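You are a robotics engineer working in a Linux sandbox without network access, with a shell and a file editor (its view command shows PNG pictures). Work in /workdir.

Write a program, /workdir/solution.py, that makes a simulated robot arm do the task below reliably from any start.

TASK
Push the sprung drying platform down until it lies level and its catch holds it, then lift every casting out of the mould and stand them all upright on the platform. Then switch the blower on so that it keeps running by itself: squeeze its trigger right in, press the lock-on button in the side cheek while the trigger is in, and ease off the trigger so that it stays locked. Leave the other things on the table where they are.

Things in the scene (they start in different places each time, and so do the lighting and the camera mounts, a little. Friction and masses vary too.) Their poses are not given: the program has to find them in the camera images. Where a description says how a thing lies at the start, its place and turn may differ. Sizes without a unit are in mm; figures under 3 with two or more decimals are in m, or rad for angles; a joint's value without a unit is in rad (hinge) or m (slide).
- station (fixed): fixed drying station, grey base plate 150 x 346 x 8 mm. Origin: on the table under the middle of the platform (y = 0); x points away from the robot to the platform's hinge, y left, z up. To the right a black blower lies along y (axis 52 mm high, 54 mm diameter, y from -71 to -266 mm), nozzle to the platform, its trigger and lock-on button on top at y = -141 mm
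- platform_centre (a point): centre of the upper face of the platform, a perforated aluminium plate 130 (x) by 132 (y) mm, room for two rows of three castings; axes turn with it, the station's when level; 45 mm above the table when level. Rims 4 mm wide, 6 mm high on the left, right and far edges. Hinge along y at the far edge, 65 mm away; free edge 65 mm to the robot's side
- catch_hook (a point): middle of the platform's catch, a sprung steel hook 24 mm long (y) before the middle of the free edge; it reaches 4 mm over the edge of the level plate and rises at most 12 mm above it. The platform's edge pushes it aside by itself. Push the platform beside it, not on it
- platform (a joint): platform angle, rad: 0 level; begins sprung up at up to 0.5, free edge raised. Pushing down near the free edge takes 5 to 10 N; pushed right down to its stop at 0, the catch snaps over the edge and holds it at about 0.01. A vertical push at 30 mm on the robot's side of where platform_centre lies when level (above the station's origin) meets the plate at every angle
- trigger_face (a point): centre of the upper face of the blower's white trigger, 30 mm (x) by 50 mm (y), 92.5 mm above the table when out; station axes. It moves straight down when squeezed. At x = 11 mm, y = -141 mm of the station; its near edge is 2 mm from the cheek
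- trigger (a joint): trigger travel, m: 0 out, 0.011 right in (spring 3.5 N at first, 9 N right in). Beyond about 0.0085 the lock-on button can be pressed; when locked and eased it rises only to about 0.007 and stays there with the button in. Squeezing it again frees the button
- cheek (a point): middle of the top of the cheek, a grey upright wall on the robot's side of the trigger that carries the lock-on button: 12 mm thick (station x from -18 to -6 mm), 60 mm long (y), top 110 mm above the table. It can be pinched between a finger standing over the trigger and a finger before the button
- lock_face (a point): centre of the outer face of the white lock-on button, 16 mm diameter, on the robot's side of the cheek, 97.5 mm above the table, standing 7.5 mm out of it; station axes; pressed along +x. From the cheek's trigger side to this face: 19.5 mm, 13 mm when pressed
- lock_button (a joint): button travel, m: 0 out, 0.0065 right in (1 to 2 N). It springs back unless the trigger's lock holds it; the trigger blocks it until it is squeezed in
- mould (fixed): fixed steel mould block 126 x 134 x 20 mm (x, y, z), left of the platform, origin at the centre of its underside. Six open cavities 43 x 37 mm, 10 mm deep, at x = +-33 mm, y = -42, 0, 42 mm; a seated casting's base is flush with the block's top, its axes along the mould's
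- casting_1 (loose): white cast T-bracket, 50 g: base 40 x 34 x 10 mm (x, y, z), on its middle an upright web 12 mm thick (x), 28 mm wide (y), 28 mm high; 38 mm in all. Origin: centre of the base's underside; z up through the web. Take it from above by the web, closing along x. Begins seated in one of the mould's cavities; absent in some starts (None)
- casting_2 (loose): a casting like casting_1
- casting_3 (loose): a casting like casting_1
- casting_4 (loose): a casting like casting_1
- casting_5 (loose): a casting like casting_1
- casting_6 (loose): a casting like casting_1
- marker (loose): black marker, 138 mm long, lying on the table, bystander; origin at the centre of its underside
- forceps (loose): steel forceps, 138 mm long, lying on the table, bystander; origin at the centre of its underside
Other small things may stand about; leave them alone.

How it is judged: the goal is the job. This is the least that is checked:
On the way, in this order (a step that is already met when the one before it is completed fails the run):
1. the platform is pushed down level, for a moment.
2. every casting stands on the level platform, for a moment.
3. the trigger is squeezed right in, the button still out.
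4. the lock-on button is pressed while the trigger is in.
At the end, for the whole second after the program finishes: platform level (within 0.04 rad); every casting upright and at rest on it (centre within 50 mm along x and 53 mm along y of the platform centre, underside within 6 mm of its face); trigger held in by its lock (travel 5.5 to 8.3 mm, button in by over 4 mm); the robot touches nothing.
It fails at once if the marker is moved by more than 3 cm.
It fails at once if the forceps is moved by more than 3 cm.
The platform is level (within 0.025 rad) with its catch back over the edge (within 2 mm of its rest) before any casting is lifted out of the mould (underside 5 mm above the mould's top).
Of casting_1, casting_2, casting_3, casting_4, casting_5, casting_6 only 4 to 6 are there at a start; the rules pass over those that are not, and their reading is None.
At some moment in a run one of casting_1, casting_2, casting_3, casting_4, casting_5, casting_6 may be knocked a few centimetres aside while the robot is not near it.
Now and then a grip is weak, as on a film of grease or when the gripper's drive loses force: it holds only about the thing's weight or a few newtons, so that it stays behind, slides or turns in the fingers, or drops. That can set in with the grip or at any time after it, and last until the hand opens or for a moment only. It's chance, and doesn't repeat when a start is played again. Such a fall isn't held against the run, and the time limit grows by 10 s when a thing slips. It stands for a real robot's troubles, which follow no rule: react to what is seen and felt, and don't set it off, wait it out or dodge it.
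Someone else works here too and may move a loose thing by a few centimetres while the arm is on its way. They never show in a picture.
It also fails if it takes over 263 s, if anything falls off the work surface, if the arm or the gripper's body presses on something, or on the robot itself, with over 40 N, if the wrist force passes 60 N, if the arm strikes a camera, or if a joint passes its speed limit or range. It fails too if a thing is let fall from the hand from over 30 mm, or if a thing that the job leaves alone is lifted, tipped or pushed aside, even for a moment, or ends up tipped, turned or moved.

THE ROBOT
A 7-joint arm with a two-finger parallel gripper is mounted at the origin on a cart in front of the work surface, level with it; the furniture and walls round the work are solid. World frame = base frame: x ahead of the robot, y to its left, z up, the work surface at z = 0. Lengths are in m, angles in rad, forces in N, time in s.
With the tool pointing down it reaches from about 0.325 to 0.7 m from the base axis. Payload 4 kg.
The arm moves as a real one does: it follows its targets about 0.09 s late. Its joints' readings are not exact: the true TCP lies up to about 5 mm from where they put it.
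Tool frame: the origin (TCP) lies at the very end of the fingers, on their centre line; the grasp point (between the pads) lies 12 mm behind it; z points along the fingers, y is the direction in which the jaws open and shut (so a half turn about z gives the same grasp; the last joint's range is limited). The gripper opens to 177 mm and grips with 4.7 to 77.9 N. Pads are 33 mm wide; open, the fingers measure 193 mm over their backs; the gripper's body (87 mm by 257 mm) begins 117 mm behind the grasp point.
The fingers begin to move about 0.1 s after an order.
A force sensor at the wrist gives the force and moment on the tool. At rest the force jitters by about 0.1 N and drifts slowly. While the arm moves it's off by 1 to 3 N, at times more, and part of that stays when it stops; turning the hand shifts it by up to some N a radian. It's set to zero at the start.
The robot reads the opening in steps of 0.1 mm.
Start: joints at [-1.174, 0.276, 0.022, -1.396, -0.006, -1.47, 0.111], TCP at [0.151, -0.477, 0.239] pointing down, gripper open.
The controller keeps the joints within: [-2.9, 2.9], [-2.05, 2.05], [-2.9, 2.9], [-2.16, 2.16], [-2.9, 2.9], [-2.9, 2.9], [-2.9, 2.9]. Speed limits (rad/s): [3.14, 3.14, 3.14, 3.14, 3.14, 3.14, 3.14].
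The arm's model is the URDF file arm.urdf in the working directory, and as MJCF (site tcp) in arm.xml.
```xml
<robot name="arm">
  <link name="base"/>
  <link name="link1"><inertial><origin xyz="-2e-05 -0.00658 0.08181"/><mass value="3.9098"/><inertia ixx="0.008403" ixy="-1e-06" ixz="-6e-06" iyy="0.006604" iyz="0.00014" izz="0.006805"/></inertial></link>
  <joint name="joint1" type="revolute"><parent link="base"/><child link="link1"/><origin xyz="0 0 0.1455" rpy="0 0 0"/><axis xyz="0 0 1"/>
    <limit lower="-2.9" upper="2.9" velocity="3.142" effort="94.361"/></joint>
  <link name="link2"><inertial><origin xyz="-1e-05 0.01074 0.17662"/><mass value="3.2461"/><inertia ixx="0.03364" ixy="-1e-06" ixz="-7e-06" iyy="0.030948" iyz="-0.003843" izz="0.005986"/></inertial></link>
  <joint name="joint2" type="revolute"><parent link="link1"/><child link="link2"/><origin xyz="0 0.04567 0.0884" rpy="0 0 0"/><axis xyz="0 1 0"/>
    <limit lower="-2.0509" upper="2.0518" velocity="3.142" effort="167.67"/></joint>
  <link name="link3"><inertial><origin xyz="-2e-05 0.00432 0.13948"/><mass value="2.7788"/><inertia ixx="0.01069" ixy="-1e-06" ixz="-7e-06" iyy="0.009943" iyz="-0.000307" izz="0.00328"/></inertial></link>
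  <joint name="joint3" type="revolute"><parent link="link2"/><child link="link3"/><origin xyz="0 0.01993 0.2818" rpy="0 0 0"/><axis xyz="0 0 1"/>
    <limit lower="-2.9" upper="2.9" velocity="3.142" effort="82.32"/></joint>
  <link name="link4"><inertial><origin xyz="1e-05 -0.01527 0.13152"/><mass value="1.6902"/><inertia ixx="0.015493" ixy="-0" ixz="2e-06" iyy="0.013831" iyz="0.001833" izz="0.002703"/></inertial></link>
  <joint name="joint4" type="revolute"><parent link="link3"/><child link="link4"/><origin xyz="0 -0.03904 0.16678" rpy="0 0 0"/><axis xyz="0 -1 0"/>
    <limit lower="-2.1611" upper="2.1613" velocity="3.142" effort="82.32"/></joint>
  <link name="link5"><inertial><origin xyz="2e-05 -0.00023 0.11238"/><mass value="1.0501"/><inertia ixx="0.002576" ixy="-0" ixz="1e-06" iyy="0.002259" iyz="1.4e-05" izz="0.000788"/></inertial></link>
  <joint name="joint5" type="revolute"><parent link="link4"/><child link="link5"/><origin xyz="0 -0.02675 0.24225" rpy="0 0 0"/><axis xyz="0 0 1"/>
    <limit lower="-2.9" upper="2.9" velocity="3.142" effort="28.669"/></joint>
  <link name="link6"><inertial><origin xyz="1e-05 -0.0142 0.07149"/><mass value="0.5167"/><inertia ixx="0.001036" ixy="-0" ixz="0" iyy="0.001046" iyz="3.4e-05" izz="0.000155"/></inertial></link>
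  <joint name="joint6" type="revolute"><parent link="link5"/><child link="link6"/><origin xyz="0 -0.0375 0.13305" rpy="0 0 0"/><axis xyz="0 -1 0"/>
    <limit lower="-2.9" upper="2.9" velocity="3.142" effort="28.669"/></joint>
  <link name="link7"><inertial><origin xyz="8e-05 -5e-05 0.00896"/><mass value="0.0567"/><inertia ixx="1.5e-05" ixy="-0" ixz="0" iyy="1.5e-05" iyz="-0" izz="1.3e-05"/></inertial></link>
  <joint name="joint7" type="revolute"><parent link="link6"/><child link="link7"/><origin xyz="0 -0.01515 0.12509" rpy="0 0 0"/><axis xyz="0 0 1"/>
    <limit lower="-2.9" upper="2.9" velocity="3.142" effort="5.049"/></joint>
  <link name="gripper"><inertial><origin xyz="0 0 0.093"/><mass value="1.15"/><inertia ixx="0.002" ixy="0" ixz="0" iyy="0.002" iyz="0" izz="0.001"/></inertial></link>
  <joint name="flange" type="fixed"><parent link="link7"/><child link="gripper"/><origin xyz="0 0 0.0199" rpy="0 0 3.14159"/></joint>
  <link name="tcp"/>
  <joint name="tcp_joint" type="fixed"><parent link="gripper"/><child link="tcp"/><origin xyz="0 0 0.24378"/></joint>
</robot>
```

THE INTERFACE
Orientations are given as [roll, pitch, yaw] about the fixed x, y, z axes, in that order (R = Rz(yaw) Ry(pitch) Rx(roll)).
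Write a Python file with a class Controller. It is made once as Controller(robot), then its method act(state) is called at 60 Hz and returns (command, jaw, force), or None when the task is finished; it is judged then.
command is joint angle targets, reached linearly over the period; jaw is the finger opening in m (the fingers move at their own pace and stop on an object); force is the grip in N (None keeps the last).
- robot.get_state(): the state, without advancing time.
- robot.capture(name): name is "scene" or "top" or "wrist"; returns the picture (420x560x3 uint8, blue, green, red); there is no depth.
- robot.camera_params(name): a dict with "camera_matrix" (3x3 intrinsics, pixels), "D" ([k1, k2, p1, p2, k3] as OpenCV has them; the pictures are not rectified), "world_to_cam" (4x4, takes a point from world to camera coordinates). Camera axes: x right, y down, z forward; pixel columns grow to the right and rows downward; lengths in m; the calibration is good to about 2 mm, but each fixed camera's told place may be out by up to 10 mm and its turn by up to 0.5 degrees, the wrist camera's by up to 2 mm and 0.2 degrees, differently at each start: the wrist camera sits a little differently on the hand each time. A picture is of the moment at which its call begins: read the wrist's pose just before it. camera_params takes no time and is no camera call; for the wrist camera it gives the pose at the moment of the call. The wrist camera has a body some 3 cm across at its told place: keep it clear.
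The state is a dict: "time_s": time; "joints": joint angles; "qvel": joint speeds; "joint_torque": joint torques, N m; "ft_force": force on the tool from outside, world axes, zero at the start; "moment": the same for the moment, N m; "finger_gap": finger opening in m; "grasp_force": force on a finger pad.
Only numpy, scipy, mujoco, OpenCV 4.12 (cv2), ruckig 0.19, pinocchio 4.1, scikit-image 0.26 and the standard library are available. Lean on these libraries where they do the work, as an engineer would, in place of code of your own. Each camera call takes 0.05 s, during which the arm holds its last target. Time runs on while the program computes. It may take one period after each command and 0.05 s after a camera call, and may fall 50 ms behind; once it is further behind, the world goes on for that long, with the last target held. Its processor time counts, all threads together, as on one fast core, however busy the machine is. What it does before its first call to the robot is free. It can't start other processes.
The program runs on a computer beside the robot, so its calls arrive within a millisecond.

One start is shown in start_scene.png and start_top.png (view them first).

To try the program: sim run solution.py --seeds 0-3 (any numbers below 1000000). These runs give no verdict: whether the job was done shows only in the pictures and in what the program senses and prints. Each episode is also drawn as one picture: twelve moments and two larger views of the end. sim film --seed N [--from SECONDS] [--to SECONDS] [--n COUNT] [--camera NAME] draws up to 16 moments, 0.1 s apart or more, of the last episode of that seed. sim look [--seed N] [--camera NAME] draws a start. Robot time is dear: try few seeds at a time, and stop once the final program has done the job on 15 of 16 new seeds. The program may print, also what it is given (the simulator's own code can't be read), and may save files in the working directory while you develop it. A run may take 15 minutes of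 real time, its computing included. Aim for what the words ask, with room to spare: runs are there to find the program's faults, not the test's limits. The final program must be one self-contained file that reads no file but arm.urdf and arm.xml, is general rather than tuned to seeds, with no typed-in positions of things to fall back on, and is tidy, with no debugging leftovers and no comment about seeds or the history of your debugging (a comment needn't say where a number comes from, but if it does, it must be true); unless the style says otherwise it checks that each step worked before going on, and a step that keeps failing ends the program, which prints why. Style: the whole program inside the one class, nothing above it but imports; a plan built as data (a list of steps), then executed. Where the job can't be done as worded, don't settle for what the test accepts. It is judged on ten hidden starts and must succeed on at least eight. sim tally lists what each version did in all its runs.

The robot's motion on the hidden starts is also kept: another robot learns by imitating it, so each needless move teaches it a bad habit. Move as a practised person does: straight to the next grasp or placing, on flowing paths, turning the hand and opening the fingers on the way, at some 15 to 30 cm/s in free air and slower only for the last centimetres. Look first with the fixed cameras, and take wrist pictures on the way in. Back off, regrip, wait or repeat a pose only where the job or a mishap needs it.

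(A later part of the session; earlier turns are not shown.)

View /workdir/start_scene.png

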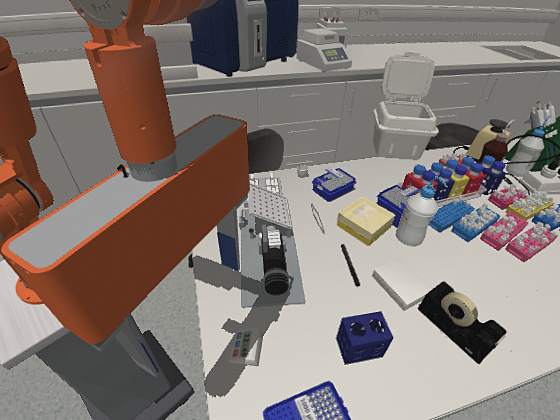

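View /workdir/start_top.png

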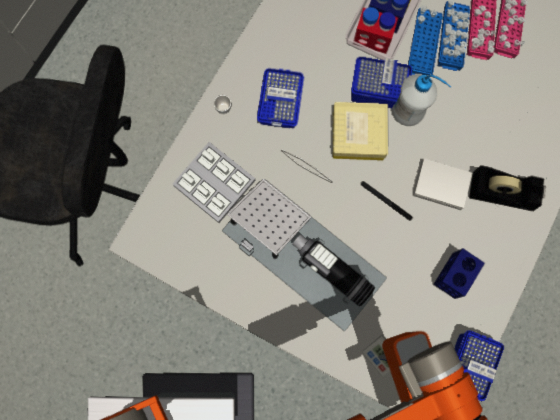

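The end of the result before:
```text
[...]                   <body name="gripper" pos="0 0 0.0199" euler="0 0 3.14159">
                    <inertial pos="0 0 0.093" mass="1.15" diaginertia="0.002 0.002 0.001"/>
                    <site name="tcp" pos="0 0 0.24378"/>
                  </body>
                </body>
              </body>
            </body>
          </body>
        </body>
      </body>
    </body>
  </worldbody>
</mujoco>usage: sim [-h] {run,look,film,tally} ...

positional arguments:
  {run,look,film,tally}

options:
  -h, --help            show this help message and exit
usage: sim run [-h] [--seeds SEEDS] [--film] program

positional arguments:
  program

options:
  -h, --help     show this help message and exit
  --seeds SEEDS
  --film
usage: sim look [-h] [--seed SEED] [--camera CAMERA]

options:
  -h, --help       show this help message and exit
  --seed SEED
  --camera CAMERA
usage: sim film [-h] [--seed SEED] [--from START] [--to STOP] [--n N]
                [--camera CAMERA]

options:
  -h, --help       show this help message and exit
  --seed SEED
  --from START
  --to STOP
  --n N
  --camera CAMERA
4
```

```bash
cd /workdir; mkdir -p dev; cat > dev/p0.py <<'E'
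import numpy as np, cv2, pickle, os, time
class Controller:
    def __init__(s, robot):
        s.r=robot
    def act(s, st):
        d={'state':st}
        for n in ['top','scene','wrist']:
            d[n]=(s.r.camera_params(n), s.r.capture(n))
        i=0
        tag='%08x'%(int(d['top'][1].astype(np.int64).sum()))
        pickle.dump(d,open('/workdir/dev/s_%s.pkl'%tag,'wb'))
        np.set_printoptions(precision=4,suppress=True)
        print(tag)
        print(st)
        for n in ['top','scene','wrist']: print(n,d[n][0])
        return None
E
time sim run dev/p0.py --seeds 0-1; ls dev pics; sim look --seed 2 --camera top
```

```text
seed 0: ran (1.45 s)
  peaks (forces smoothed over 0.04 s; joint_speed as a share of its limit): {'wrist_N': 0.04, 'joint_speed': 0.0}
  printed:
    05d272e6
    {'time_s': 0.0, 'joints': array([-1.1729,  0.2757,  0.0261, -1.4002, -0.004 , -1.4678,  0.1122]), 'qvel': array([-0.0009, -0.0007, -0.0008, -0.0001,  0.0004,  0.0017, -0.0001]), 'joint_torque': array([ -0.0504, -28.8216,  -0.92  ,  11.7323,  -1.0169,  -0.0251,
             0.0432]), 'ft_force': array([0., 0., 0.]), 'moment': array([-0.0027, -0.0017, -0.0041]), 'grasp_force': 0.0, 'finger_gap': 0.177372}
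    top {'camera_matrix': array([[649.3251,   0.    , 276.2997],
           [  0.    , 649.3251, 209.4517],
           [  0.    ,   0.    ,   1.    ]]), 'D': array([-0.2205,  0.    ,  0.    ,  0.    ,  0.    ]), 'world_to_cam': array([[-0.0003, -1.    ,  0.0021, -0.2508],
           [-0.9809, -0.0001, -0.1947,  0.546 ],
           [ 0.1947, -0.0021, -0.9809,  1.3002],
           [ 0.    ,  0.    ,  0.    ,  1.    ]])}
    scene {'camera_matrix': array([[310.5771,   0.    , 278.3797],
           [  0.    , 310.5771, 209.3798],
           [  0.    ,   0.    ,   1.    ]]), 'D': array([-0.0424,  0.    ,  0.    ,  0.    ,  0.    ]), 'world_to_cam': array([[ 0.6756, -0.7367, -0.0293, -0.5493],
           [-0.4824, -0.4116, -0.7732,  0.2009],
           [ 0.5576,  0.5365, -0.6335,  0.7593],
           [ 0.    ,  0.    ,  0.    ,  1.    ]])}
    wrist {'camera_matrix': array([[444.8366,   0.    , 274.148 ],
           [  0.    , 444.8366, 205.0028],
           [  0.    ,   0.    ,   1.    ]]), 'D': array([0.0208, 0.    , 0.    , 0.    , 0.    ]), 'world_to_cam': array([[-0.9518, -0.3066, -0.0028,  0.0118],
           [-0.2977,  0.9219,  0.2479,  0.4516],
           [-0.0734,  0.2368, -0.9688,  0.5904],
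           [ 0.    ,  0.    ,  0.    ,  1.    ]])}
seed 1: ran (1.45 s)
  peaks (forces smoothed over 0.04 s; joint_speed as a share of its limit): {'wrist_N': 0.04, 'joint_speed': 0.0}
  printed:
    05b57d49
    {'time_s': 0.0, 'joints': array([-1.1728,  0.2757,  0.0261, -1.4002, -0.004 , -1.4678,  0.1122]), 'qvel': array([-0.0008, -0.0003,  0.0011,  0.0008,  0.0006,  0.0009,  0.0001]), 'joint_torque': array([ -0.0456, -28.7861,  -0.9029,  11.7746,  -0.9853,  -0.0115,
             0.0426]), 'ft_force': array([0., 0., 0.]), 'moment': array([ 0.004 , -0.0092,  0.0027]), 'grasp_force': 0.0, 'finger_gap': 0.177372}
    top {'camera_matrix': array([[649.3251,   0.    , 276.2997],
           [  0.    , 649.3251, 209.4517],
           [  0.    ,   0.    ,   1.    ]]), 'D': array([-0.2205,  0.    ,  0.    ,  0.    ,  0.    ]), 'world_to_cam': array([[-0.0189, -0.9998,  0.0008, -0.253 ],
           [-0.9851,  0.0185, -0.171 ,  0.5128],
           [ 0.171 , -0.004 , -0.9853,  1.3058],
           [ 0.    ,  0.    ,  0.    ,  1.    ]])}
    scene {'camera_matrix': array([[310.5771,   0.    , 278.3797],
           [  0.    , 310.5771, 209.3798],
           [  0.    ,   0.    ,   1.    ]]), 'D': array([-0.0424,  0.    ,  0.    ,  0.    ,  0.    ]), 'world_to_cam': array([[ 0.6815, -0.7318, -0.004 , -0.5596],
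           [-0.4603, -0.4243, -0.7798,  0.2104],
           [ 0.569 ,  0.5333, -0.626 ,  0.7305],
           [ 0.    ,  0.    ,  0.    ,  1.    ]])}
    wrist {'camera_matrix': array([[444.8366,   0.    , 274.148 ],
           [  0.    , 444.8366, 205.0028],
           [  0.    ,   0.    ,   1.    ]]), 'D': array([0.0208, 0.    , 0.    , 0.    , 0.    ]), 'world_to_cam': array([[-0.9518, -0.3066, -0.0028,  0.0118],
           [-0.2977,  0.9219,  0.2479,  0.4516],
           [-0.0734,  0.2368, -0.9688,  0.5904],
           [ 0.    ,  0.    ,  0.    ,  1.    ]])}
2 run
dev:
p0.py
s_05b57d49.pkl
s_05d272e6.pkl

pics:
picture: /workdir/pics/look_1.png

real	0m7.430s
user	0m0.025s
sys	0m0.008s
```

```bash
cd /workdir; sim run dev/p0.py --seeds 2-13 | grep -A2 '^seed' | grep -v peaks | head -60; sim run dev/p0.py --seeds 0 >/dev/null; cat > dev/m.py <<'E'
import pickle,glob,cv2,numpy as np,os
fs=sorted(glob.glob('dev/s_*.pkl'),key=os.path.getmtime)
print(fs)
ims=[pickle.load(open(f,'rb'))['top'][1] for f in fs][:12]
cv2.imwrite('pics/a.png',np.vstack([np.hstack(ims[i:i+3]) for i in range(0,12,3)]))
d=pickle.load(open(fs[0],'rb'))
cv2.imwrite('pics/b.png',np.hstack([d['wrist'][1],d['scene'][1]]))
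E
python dev/m.py; ls pics
```

View /workdir/pics/a.png

View /workdir/pics/b.png

```text
seed 2: ran (1.45 s)
  printed:
--
seed 3: ran (1.45 s)
  printed:
--
seed 4: ran (1.45 s)
  printed:
--
seed 5: ran (1.45 s)
  printed:
--
seed 6: ran (1.45 s)
  printed:
--
seed 7: ran (1.45 s)
  printed:
--
seed 8: ran (1.45 s)
  printed:
--
seed 9: ran (1.45 s)
  printed:
--
seed 10: ran (1.45 s)
  printed:
--
seed 11: ran (1.45 s)
  printed:
--
seed 12: ran (1.45 s)
  printed:
--
seed 13: ran (1.45 s)
  printed:
['dev/s_05b57d49.pkl', 'dev/s_05c94454.pkl', 'dev/s_05c91ebc.pkl', 'dev/s_05a22430.pkl', 'dev/s_05cb5950.pkl', 'dev/s_052f36d5.pkl', 'dev/s_0505daba.pkl', 'dev/s_05fa7258.pkl', 'dev/s_0599920d.pkl', 'dev/s_05e46cae.pkl', 'dev/s_05bb2091.pkl', 'dev/s_05ce5df3.pkl', 'dev/s_05d9abc0.pkl', 'dev/s_05d272e6.pkl']
a.png
b.png
look_1.png
```

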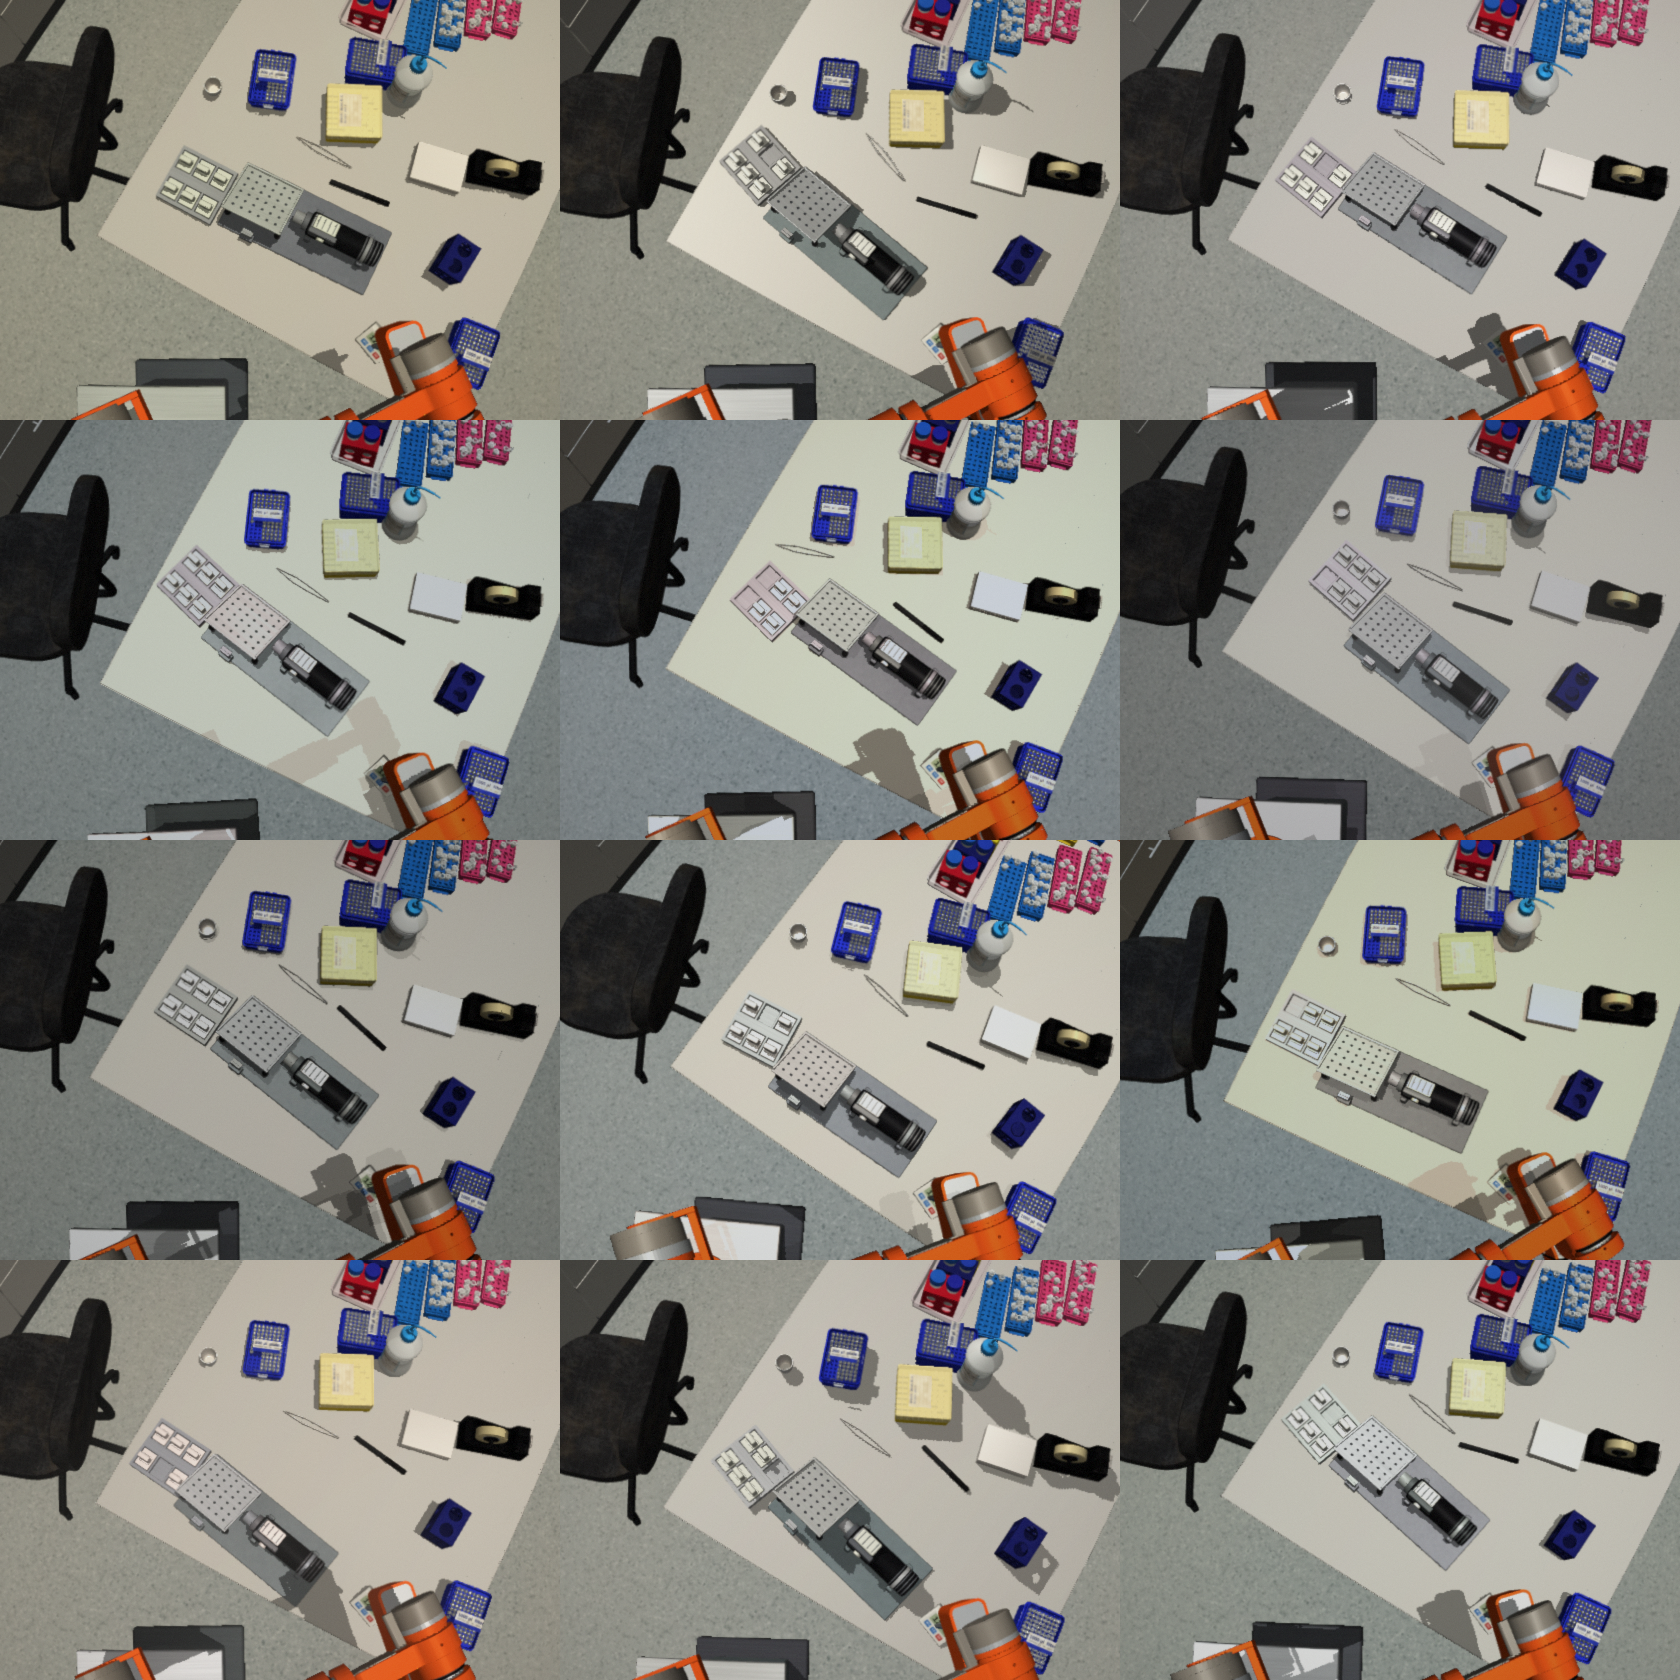

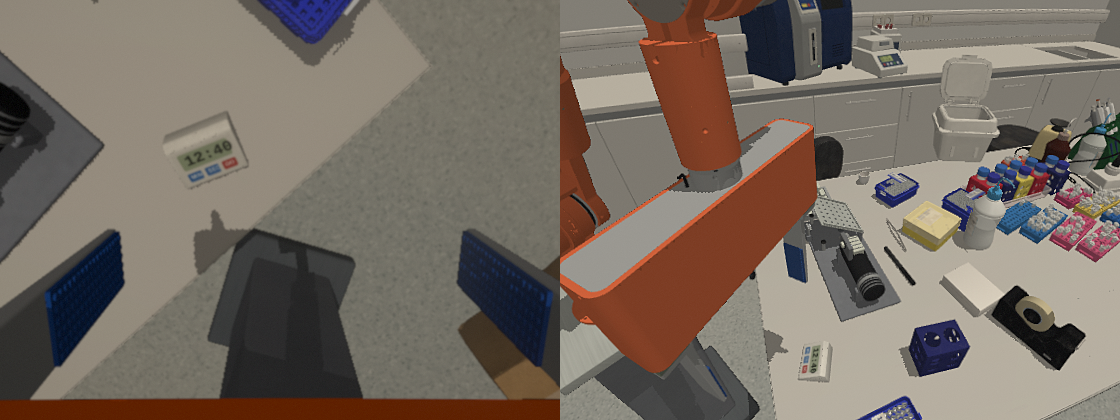

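```bash
cd /workdir; cat > dev/c.py <<'E'
import pickle,glob,cv2,numpy as np,os,mujoco
np.set_printoptions(precision=4,suppress=True,linewidth=150)
m=mujoco.MjModel.from_xml_path('/workdir/arm.xml');dd=mujoco.MjData(m)
def fk(q):
    dd.qpos[:]=q;mujoco.mj_kinematics(m,dd);T=np.eye(4);T[:3,:3]=dd.site_xmat[0].reshape(3,3);T[:3,3]=dd.site_xpos[0];return T
def proj(c,P):
    W=c['world_to_cam'];X=P@W[:3,:3].T+W[:3,3];x=X[...,:2]/X[...,2:];r=(x**2).sum(-1,keepdims=True);x=x*(1+c['D'][0]*r);K=c['camera_matrix'];return x*K[0,0]+K[:2,2]
def ortho(c,im,cx,cy,z,yaw=0,h=.2,w=.3,res=.0005):
    u,v=np.meshgrid(np.arange(w,-w,-res),np.arange(h,-h,-res))
    P=np.stack([cx+np.cos(yaw)*v-np.sin(yaw)*u,cy+np.sin(yaw)*v+np.cos(yaw)*u,0*u+z],-1)
    p=proj(c,P).astype(np.float32);return cv2.remap(im,p[...,0],p[...,1],cv2.INTER_CUBIC)
E
cat > dev/m.py <<'E'
from c import *
fs=sorted(glob.glob('dev/s_*.pkl'),key=os.path.getmtime)
fs=fs[-1:]+fs[:-1]
for i,f in enumerate(fs): os.rename(f,'dev/start%d.pkl'%i)
ims=[]
for i in range(14):
    d=pickle.load(open('dev/start%d.pkl'%i,'rb'))
    T=fk(d['state']['joints'])
    if i<2:
        print(T);print(np.linalg.inv(T)@np.linalg.inv(d['wrist'][0]['world_to_cam']))
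    print([np.linalg.inv(d[n][0]['world_to_cam'])[:3,3] for n in('top','scene')])
    if i<4: ims.append(ortho(*d['top'],.45,-.2,.04,yaw=-.6,h=.15,res=.0007))
cv2.imwrite('pics/a.png',np.vstack([np.hstack(ims[:2]),np.hstack(ims[2:])]))
E
python dev/m.py
```

View /workdir/pics/a.png

```text
[[ 0.3062 -0.952   0.002   0.1541]
 [-0.952  -0.3062  0.0031 -0.4748]
 [-0.0024 -0.0029 -1.      0.2368]
 [ 0.      0.      0.      1.    ]]
[[ 0.0004 -0.9694 -0.2456  0.0841]
 [ 1.      0.0003  0.0002 -0.0102]
 [-0.0001 -0.2456  0.9694 -0.2235]
 [ 0.      0.      0.      1.    ]]
[array([ 0.2822, -0.248 ,  1.3822]), array([ 0.0446, -0.7294,  0.6203])]
[[ 0.3062 -0.9519  0.002   0.1541]
 [-0.9519 -0.3062  0.0031 -0.4748]
 [-0.0024 -0.0029 -1.      0.2368]
 [ 0.      0.      0.      1.    ]]
[[ 0.0004 -0.9694 -0.2456  0.0841]
 [ 1.      0.0003  0.0002 -0.0102]
 [-0.0001 -0.2456  0.9694 -0.2235]
 [ 0.      0.      0.      1.    ]]
[array([ 0.2771, -0.2572,  1.3745]), array([ 0.0625, -0.7098,  0.6191])]
[array([ 0.2669, -0.2666,  1.4078]), array([ 0.0387, -0.7264,  0.6249])]
[array([ 0.2816, -0.2668,  1.4019]), array([ 0.0495, -0.7139,  0.6295])]
[array([ 0.2801, -0.2595,  1.3694]), array([ 0.0556, -0.7043,  0.6444])]
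[array([ 0.2558, -0.2601,  1.4005]), array([ 0.0535, -0.6992,  0.6199])]
[array([ 0.2618, -0.2778,  1.4043]), array([ 0.0633, -0.6981,  0.6451])]
[array([ 0.2774, -0.2504,  1.3723]), array([ 0.0296, -0.7194,  0.6147])]
[array([ 0.2559, -0.2626,  1.4003]), array([ 0.0387, -0.695 ,  0.619 ])]
[array([ 0.2545, -0.2555,  1.3963]), array([ 0.0321, -0.7075,  0.6378])]
[array([ 0.2687, -0.2662,  1.4057]), array([ 0.0314, -0.7046,  0.6181])]
[array([ 0.2545, -0.2616,  1.3741]), array([ 0.0312, -0.7045,  0.6382])]
[array([ 0.2582, -0.2673,  1.4044]), array([ 0.0602, -0.7109,  0.6319])]
[array([ 0.2795, -0.2727,  1.3844]), array([ 0.0472, -0.7083,  0.6202])]
```

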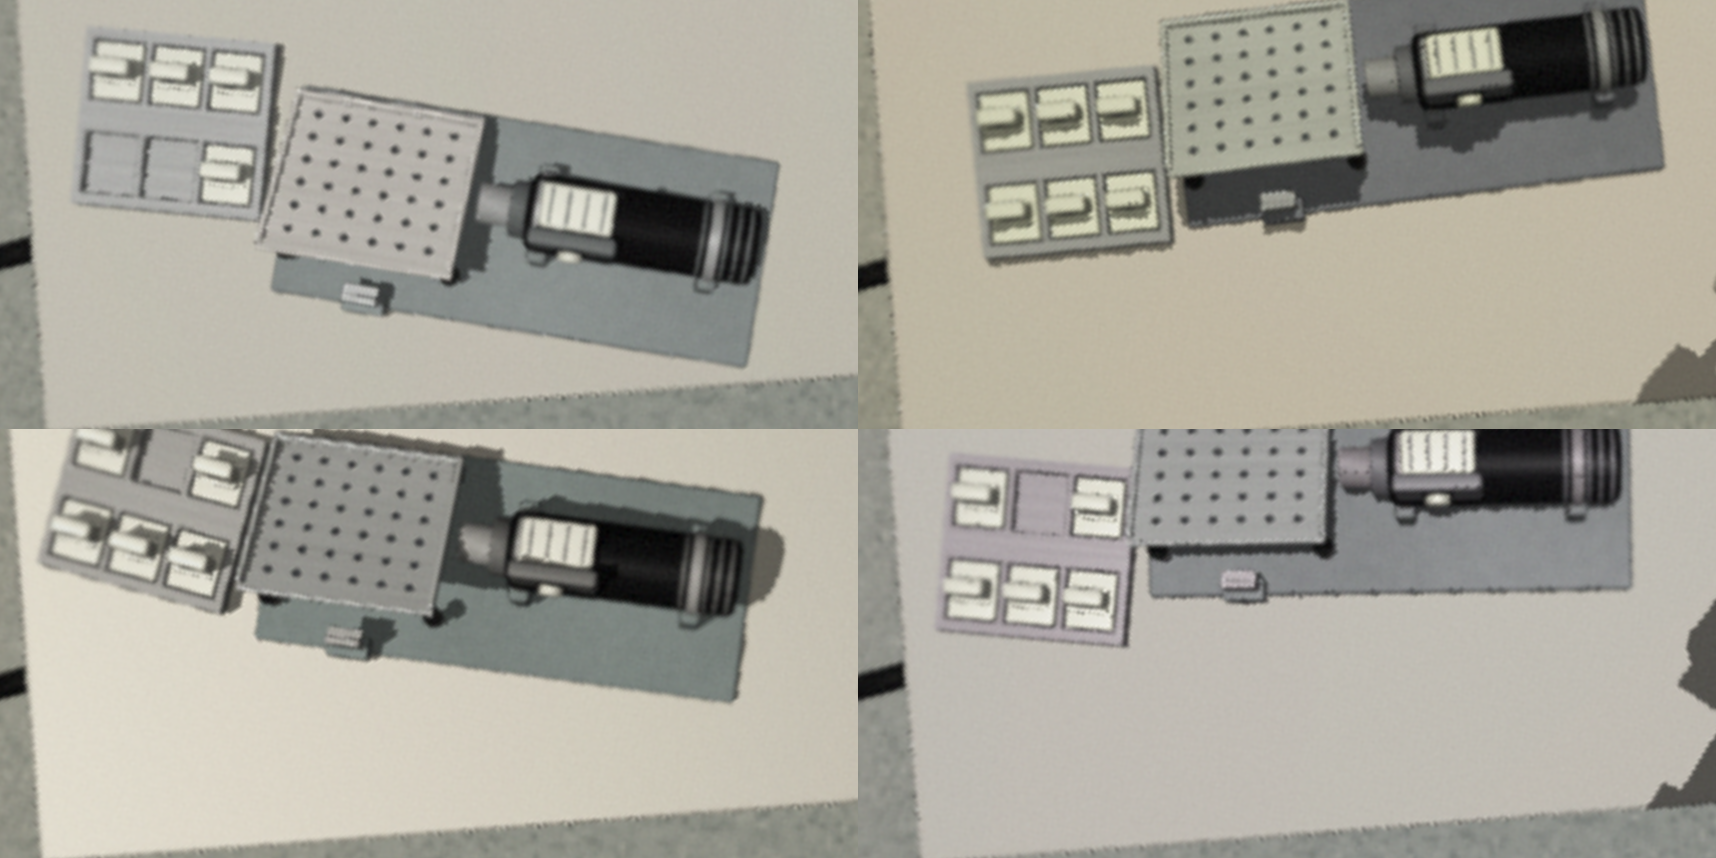

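```bash
cd /workdir; cat > dev/base.py <<'E'
import numpy as np, cv2, pickle, mujoco, time
from ruckig import Ruckig, InputParameter, OutputParameter, Result, Synchronization
from scipy.spatial.transform import Rotation as Rot
class Base:
    def __init__(s, robot):
        s.r=robot
        s.m=mujoco.MjModel.from_xml_path('arm.xml'); s.d=mujoco.MjData(s.m)
        s.gen=None; s.jaw=.177; s.force=20; s.shots=[]; s.log=[]
    def fk(s,q):
        s.d.qpos[:]=q; mujoco.mj_kinematics(s.m,s.d); mujoco.mj_comPos(s.m,s.d)
        return s.d.site_xpos[0].copy(), s.d.site_xmat[0].reshape(3,3).copy()
    def ik(s,x):
        R=Rot.from_euler('xyz',[np.pi,0,x[3]]).as_matrix(); q=s.q.copy(); J=np.zeros((6,7))
        for i in range(3):
            p,Rq=s.fk(q); mujoco.mj_jacSite(s.m,s.d,J[:3],J[3:],0)
            e=np.r_[x[:3]-p,Rot.from_matrix(R@Rq.T).as_rotvec()]
            k=[0,1,3,4,5,6]; q[k]+=np.linalg.solve(J[:,k],e)
        s.q=q
    def proj(s,c,P):
        W=c['world_to_cam'];X=P@W[:3,:3].T+W[:3,3];x=X[...,:2]/X[...,2:];r=(x**2).sum(-1,keepdims=True);x=x*(1+c['D'][0]*r);K=c['camera_matrix'];return x*K[0,0]+K[:2,2]
    def coarse(s,c,im):
        res=.004; xs=np.arange(.1,.85,res); ys=np.arange(-.7,.3,res)
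        X,Y=np.meshgrid(xs,ys,indexing='ij'); p=s.proj(c,np.stack([X,Y,0*X+.075],-1)).astype(np.float32)
        g=cv2.GaussianBlur(im.max(2),(0,0),.8); o=cv2.remap(g,p[...,0],p[...,1],cv2.INTER_LINEAR,borderValue=128)
        a=np.arange(-28,29)*res; U,V=np.meshgrid(a,a,indexing='ij'); best=(-1,)
        for yaw in np.radians(np.arange(-100,60,4)):
            x=np.cos(yaw)*U+np.sin(yaw)*V; y=-np.sin(yaw)*U+np.cos(yaw)*V-.17
            t=np.zeros(U.shape,np.float32); m=(abs(x)<.05)&(abs(y+.175)<.095)
            t[(abs(x)<.027)&(y<-.105)&(y>-.266)]=-1; t[(abs(x-.011)<.015)&(abs(y+.141)<.025)]=1;t[(abs(x+.012)<.006)&(abs(y+.141)<.03)]=0
            t[m]-=t[m].mean(); t[~m]=0
            r=cv2.matchTemplate(o.astype(np.float32),t,cv2.TM_CCOEFF_NORMED); _,v,_,l=cv2.minMaxLoc(r)
            if v>best[0]: best=(v,xs[l[1]+28]-np.sin(yaw)*.17,ys[l[0]+28]+np.cos(yaw)*.17,yaw)
        return best
    def shot(s,name,cam='wrist'):
        st=s.r.get_state(); c=s.r.camera_params(cam); im=s.r.capture(cam); s.shots.append((name,c,im,st)); return c,im
    def move(s,x,v=.25,stop=None):
        o=Ruckig(4,1/60); i=InputParameter(4); out=OutputParameter(4)
        i.current_position=list(s.x); i.target_position=list(x); i.max_velocity=[v]*3+[1.5]; i.max_acceleration=[1]*3+[4]; i.max_jerk=[8]*3+[30]; i.synchronization=Synchronization.Phase
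        while True:
            r=o.update(i,out); out.pass_to_input(i); s.x=np.array(out.new_position); s.ik(s.x); yield
            if r!=Result.Working or (stop and stop()): return
    def wait(s,t):
        for _ in range(int(t*60)): yield
    def act(s,st):
        s.st=st
        if s.gen is None:
            s.q=np.array(st['joints']); p,R=s.fk(s.q); s.x=np.r_[p,np.arctan2(R[1,0],R[0,0])]; s.gen=s.run()
        s.log.append(np.r_[st['time_s'],s.x,s.fk(st['joints'])[0],st['ft_force'],st['finger_gap'],st['grasp_force'],s.jaw])
        try: next(s.gen)
        except StopIteration:
            pickle.dump((s.shots,np.array(s.log)),open('/workdir/dev/r_%s.pkl'%s.tag,'wb')); return None
        return s.q,s.jaw,s.force
    def S(s,x,y,z):
        _,a,b,t=s.sta; return np.array([a+np.cos(t)*x-np.sin(t)*y,b+np.sin(t)*x+np.cos(t)*y,z,t-np.pi/2])
E
cat dev/base.py > dev/p1.py; cat >> dev/p1.py <<'E'
class Controller(Base):
    def run(s):
        c,im=s.shot('top','top'); s.tag='%08x'%int(im.astype(np.int64).sum()); s.sta=s.coarse(c,im); print(s.tag,s.sta)
        s.jaw=.04
        yield from s.move(s.S(0,0.03,.17)); yield from s.wait(.3); s.shot('a')
        s.jaw=0
        yield from s.move(s.S(-.035,.035,.11)); yield from s.wait(.3); s.shot('b')
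        f=s.st['ft_force'][2]
        yield from s.move(s.S(-.035,.035,.035),.03,lambda:s.st['ft_force'][2]-f>18); yield from s.wait(.3)
        yield from s.move(s.S(-.035,.035,.11));s.jaw=.04; yield from s.wait(.5); s.shot('c')
        yield from s.move(s.S(0,.14,.11)); yield from s.wait(.3); s.shot('d')
        yield from s.move(s.S(0,.18,.08)); yield from s.wait(.3); s.shot('e');s.shot('scene','scene');s.shot('top2','top')
        yield from s.move(s.S(0,.14,.15))
        yield from s.move(s.S(-.012,-.11,.15)); yield from s.wait(.3); s.shot('f')
        yield from s.move(s.S(-.012,-.141,.125)); yield from s.wait(.3); s.shot('g')
E
cat > dev/m.py <<'E'
from c import *
from base import *
b=Base(None)
for i in range(14):
    d=pickle.load(open('dev/start%d.pkl'%i,'rb'));t=time.time();print(np.array(b.coarse(*d['top'])),time.time()-t)
E
python dev/m.py; sim run dev/p1.py --seeds 0;  sim run dev/p1.py --seeds 2
```

```text
[ 0.5118  0.4733 -0.1738 -0.6981] 0.05256080627441406
[ 0.4828  0.218  -0.4793  0.9076] 0.04182291030883789
[ 0.4418  0.3299 -0.4283  0.3491] 0.04056906700134277
[ 0.5233  0.5621 -0.2318 -0.5585] 0.039331912994384766
[ 0.5137  0.2379 -0.4657  0.7679] 0.036073923110961914
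[ 0.468   0.2587 -0.4578  0.6981] 0.0414118766784668
[ 0.4404  0.5079 -0.2585 -0.6283] 0.04691290855407715
[ 0.4856  0.2667 -0.4578  0.6981] 0.04482722282409668
[ 0.475   0.2539 -0.4657  0.7679] 0.04373955726623535
[ 0.4477  0.5078 -0.1899 -0.4887] 0.03989005088806152
[ 0.4953  0.2499 -0.4657  0.7679] 0.04120755195617676
[ 0.4392  0.2699 -0.4438  0.5585] 0.04496002197265625
[ 0.532   0.5613 -0.2138 -0.6981] 0.046176910400390625
[ 0.5233  0.5813 -0.2618 -0.6981] 0.049471139907836914
seed 0: ran (13.3 s)
  peaks (forces smoothed over 0.04 s; joint_speed as a share of its limit): {'wrist_N': 30.74, 'joint_speed': 0.5}
  printed:
    05d272e6 (0.5118085145950317, np.float64(0.4732738936467119), np.float64(-0.17377244466977335), np.float64(-0.6981317007977318))
seed 0 drawn, picture: /workdir/pics/film_16_0.png
1 run
seed 2: ran (13.3 s)
  peaks (forces smoothed over 0.04 s; joint_speed as a share of its limit): {'wrist_N': 2.22, 'joint_speed': 0.29}
  printed:
    05c94454 (0.441815048456192, np.float64(0.32985657563463655), np.float64(-0.4282522544663954), np.float64(0.3490658503988659))
seed 2 drawn, picture: /workdir/pics/film_17_2.png
1 run
```

```bash
cd /workdir; cat > dev/v.py <<'E'
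from c import *
import sys
sh,L=pickle.load(open('dev/r_%s.pkl'%sys.argv[1],'rb'))
ims=[cv2.resize(s[2],None,fx=1.6,fy=1.6,interpolation=cv2.INTER_CUBIC) for s in sh if s[0] in 'a c d e f g'.split()]
cv2.imwrite('pics/a.png',np.vstack([np.hstack(ims[i:i+2]) for i in range(0,6,2)]))
for r in L[::6]:
    if 3<r[0]<8: print(r)
E
python dev/v.py 05d272e6
```

View /workdir/pics/a.png

```text
[ 3.15    0.469  -0.1245  0.11   -2.2689  0.4689 -0.125   0.1101  0.4858 -0.258  -0.2425  0.0005  0.      0.    ]
[ 3.25    0.469  -0.1245  0.1078 -2.2689  0.469  -0.1249  0.1098  0.5234 -0.3683  0.1965  0.0005  0.      0.    ]
[ 3.35    0.469  -0.1245  0.1048 -2.2689  0.4692 -0.1249  0.1084  0.1776 -0.6212  0.0901  0.0005  0.      0.    ]
[ 3.45    0.469  -0.1245  0.1018 -2.2689  0.4694 -0.1249  0.1062  0.0856 -0.2475  0.4805  0.0005  0.      0.    ]
[ 3.55    0.469  -0.1245  0.0988 -2.2689  0.4694 -0.1248  0.103   0.3604 -0.4525  1.3963  0.0005  0.7157  0.    ]
[ 3.65    0.469  -0.1245  0.0958 -2.2689  0.4693 -0.1247  0.0994 -0.1178 -0.1205  1.4937  0.0005  0.7827  0.    ]
[ 3.75    0.469  -0.1245  0.0928 -2.2689  0.4691 -0.1247  0.0959  0.0889  0.0956  1.7944  0.0005  0.8516  0.    ]
[ 3.85    0.469  -0.1245  0.0898 -2.2689  0.469  -0.1246  0.0926  0.3827 -0.043   2.2935  0.0005  0.9197  0.    ]
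[ 3.95    0.469  -0.1245  0.0868 -2.2689  0.4689 -0.1245  0.0894 -0.0959  0.4077  2.1331  0.0005  0.9879  0.    ]
[ 4.05    0.469  -0.1245  0.0838 -2.2689  0.4689 -0.1245  0.0863 -0.0525  0.2245  2.58    0.0005  1.0573  0.    ]
[ 4.15    0.469  -0.1245  0.0808 -2.2689  0.4688 -0.1244  0.0832 -0.0728 -0.0814  2.5093  0.0005  1.1274  0.    ]
[ 4.25    0.469  -0.1245  0.0778 -2.2689  0.4688 -0.1244  0.0802 -0.1778 -0.0645  3.0741  0.0005  1.1984  0.    ]
[ 4.35    0.469  -0.1245  0.0748 -2.2689  0.4688 -0.1243  0.0772 -0.4016  0.097   2.4696  0.0005  1.272   0.    ]
[ 4.45    0.469  -0.1245  0.0718 -2.2689  0.4688 -0.1243  0.0742 -0.2484  0.7867  2.6618  0.0005  1.3456  0.    ]
[ 4.55    0.469  -0.1245  0.0688 -2.2689  0.4689 -0.1244  0.0712 -0.0833  1.0629  2.9459  0.0005  1.4231  0.    ]
[ 4.65    0.469  -0.1245  0.0658 -2.2689  0.4687 -0.1242  0.0682 -0.6354  0.8092  3.1815  0.0005  1.4983  0.    ]
[ 4.75    0.469  -0.1245  0.0628 -2.2689  0.4687 -0.1242  0.0652 -1.1412  0.4936  3.8239  0.0005  1.5776  0.    ]
[ 4.85    0.469  -0.1245  0.0598 -2.2689  0.4687 -0.1242  0.0621 -0.9953  0.7677  3.4525  0.0005  1.6576  0.    ]
[ 4.95    0.469  -0.1245  0.0568 -2.2689  0.4687 -0.1242  0.0591 -1.074   1.4557  3.7243  0.0005  1.7373  0.    ]
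[ 5.05    0.469  -0.1245  0.0538 -2.2689  0.4687 -0.1242  0.0561 -1.4309  1.3714  3.8044  0.0005  1.8187  0.    ]
[ 5.15    0.469  -0.1245  0.0508 -2.2689  0.4686 -0.1241  0.0539 -3.9933  2.3963 11.2876  0.0005  5.6129  0.    ]
[ 5.25    0.469  -0.1245  0.0478 -2.2689  0.4685 -0.124   0.0511 -2.8325  1.3317  7.1324  0.0005  2.9197  0.    ]
[ 5.35    0.469  -0.1245  0.0448 -2.2689  0.4685 -0.124   0.0472 -1.6384  1.7566  3.6889  0.0005  1.6395  0.    ]
[ 5.45    0.469  -0.1245  0.0418 -2.2689  0.4686 -0.124   0.0453 -5.3356  4.0884 20.2211  0.0005 10.0058  0.    ]
[ 5.55    0.469  -0.1245  0.0418 -2.2689  0.4686 -0.124   0.0449 -7.4788  5.1537 28.6076  0.0005 14.2591  0.    ]
[ 5.65    0.469  -0.1245  0.0418 -2.2689  0.4686 -0.124   0.0449 -7.9089  5.2389 29.1351  0.0005 14.5676  0.    ]
[ 5.75    0.469  -0.1245  0.0418 -2.2689  0.4686 -0.124   0.0449 -7.8635  5.1671 29.0786  0.0005 14.5961  0.    ]
[ 5.85    0.469  -0.1245  0.0432 -2.2689  0.4686 -0.124   0.0449 -7.8786  5.1516 29.1256  0.0005 14.6001  0.    ]
[ 5.95    0.469  -0.1245  0.0519 -2.2689  0.4685 -0.124   0.0454 -3.5614  3.4002 18.3919  0.0005  9.2771  0.    ]
[ 6.05    0.469  -0.1245  0.0696 -2.2689  0.4683 -0.1244  0.0515  0.518  -0.2216 -1.52    0.0005  0.      0.    ]
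[ 6.15    0.469  -0.1245  0.0897 -2.2689  0.4678 -0.1254  0.0688 -0.3253  0.013   0.3619  0.0005  0.      0.    ]
[ 6.25    0.469  -0.1245  0.1044 -2.2689  0.4685 -0.1262  0.088  -0.5737 -0.8741  1.0435  0.0005  0.      0.    ]
[ 6.35    0.469  -0.1245  0.1097 -2.2689  0.469  -0.1263  0.101   0.101  -0.5118  1.3348  0.0005  0.      0.    ]
[ 6.45    0.469  -0.1245  0.11   -2.2689  0.4686 -0.126   0.1063  0.3129 -0.001   0.297   0.0005  0.      0.04  ]
[ 6.55    0.469  -0.1245  0.11   -2.2689  0.4684 -0.1255  0.1077 -0.0418 -0.4995 -0.1345  0.0027  0.      0.04  ]
[ 6.65    0.469  -0.1245  0.11   -2.2689  0.4685 -0.1253  0.1085  0.4493 -0.3626 -0.1205  0.019   0.      0.04  ]
[ 6.75    0.469  -0.1245  0.11   -2.2689  0.4687 -0.125   0.1091  0.3544 -0.1741  0.0281  0.0359  0.      0.04  ]
[ 6.85    0.469  -0.1245  0.11   -2.2689  0.4688 -0.1248  0.1095  0.452  -0.1896  0.0556  0.0395  0.      0.04  ]
[ 7.      0.469  -0.1244  0.11   -2.2689  0.469  -0.1246  0.1098  0.1992 -0.0177 -0.0498  0.04    0.      0.04  ]
[ 7.1     0.4721 -0.1225  0.11   -2.2689  0.4692 -0.1244  0.1102  0.1867 -0.004  -0.2931  0.04    0.      0.04  ]
[ 7.2     0.4842 -0.1151  0.11   -2.2689  0.4732 -0.1231  0.1121 -1.0362 -0.976   0.4391  0.04    0.      0.04  ]
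[ 7.3     0.5055 -0.102   0.11   -2.2689  0.487  -0.1164  0.1124 -1.3169 -1.878  -0.3077  0.04    0.      0.04  ]
[ 7.4     0.5302 -0.0869  0.11   -2.2689  0.5101 -0.1003  0.1122 -0.6182 -0.5903  1.6816  0.04    0.      0.04  ]
[ 7.5     0.5504 -0.0744  0.11   -2.2689  0.5366 -0.081   0.1118  2.3727  1.6507 -0.4626  0.04    0.      0.04  ]
[ 7.6     0.561  -0.0679  0.11   -2.2689  0.5545 -0.0693  0.1115  1.4255  0.9361 -0.7076  0.04    0.      0.04  ]
[ 7.7     0.5633 -0.0665  0.11   -2.2689  0.563  -0.0638  0.1113  1.1357  0.8346 -0.3557  0.04    0.      0.04  ]
[ 7.8     0.5633 -0.0665  0.11   -2.2689  0.564  -0.0638  0.111   0.5505 -0.004  -0.0276  0.04    0.      0.04  ]
[ 7.9     0.5633 -0.0665  0.11   -2.2689  0.5639 -0.0642  0.1107  0.3361 -0.0549  0.1054  0.04    0.      0.04  ]
```

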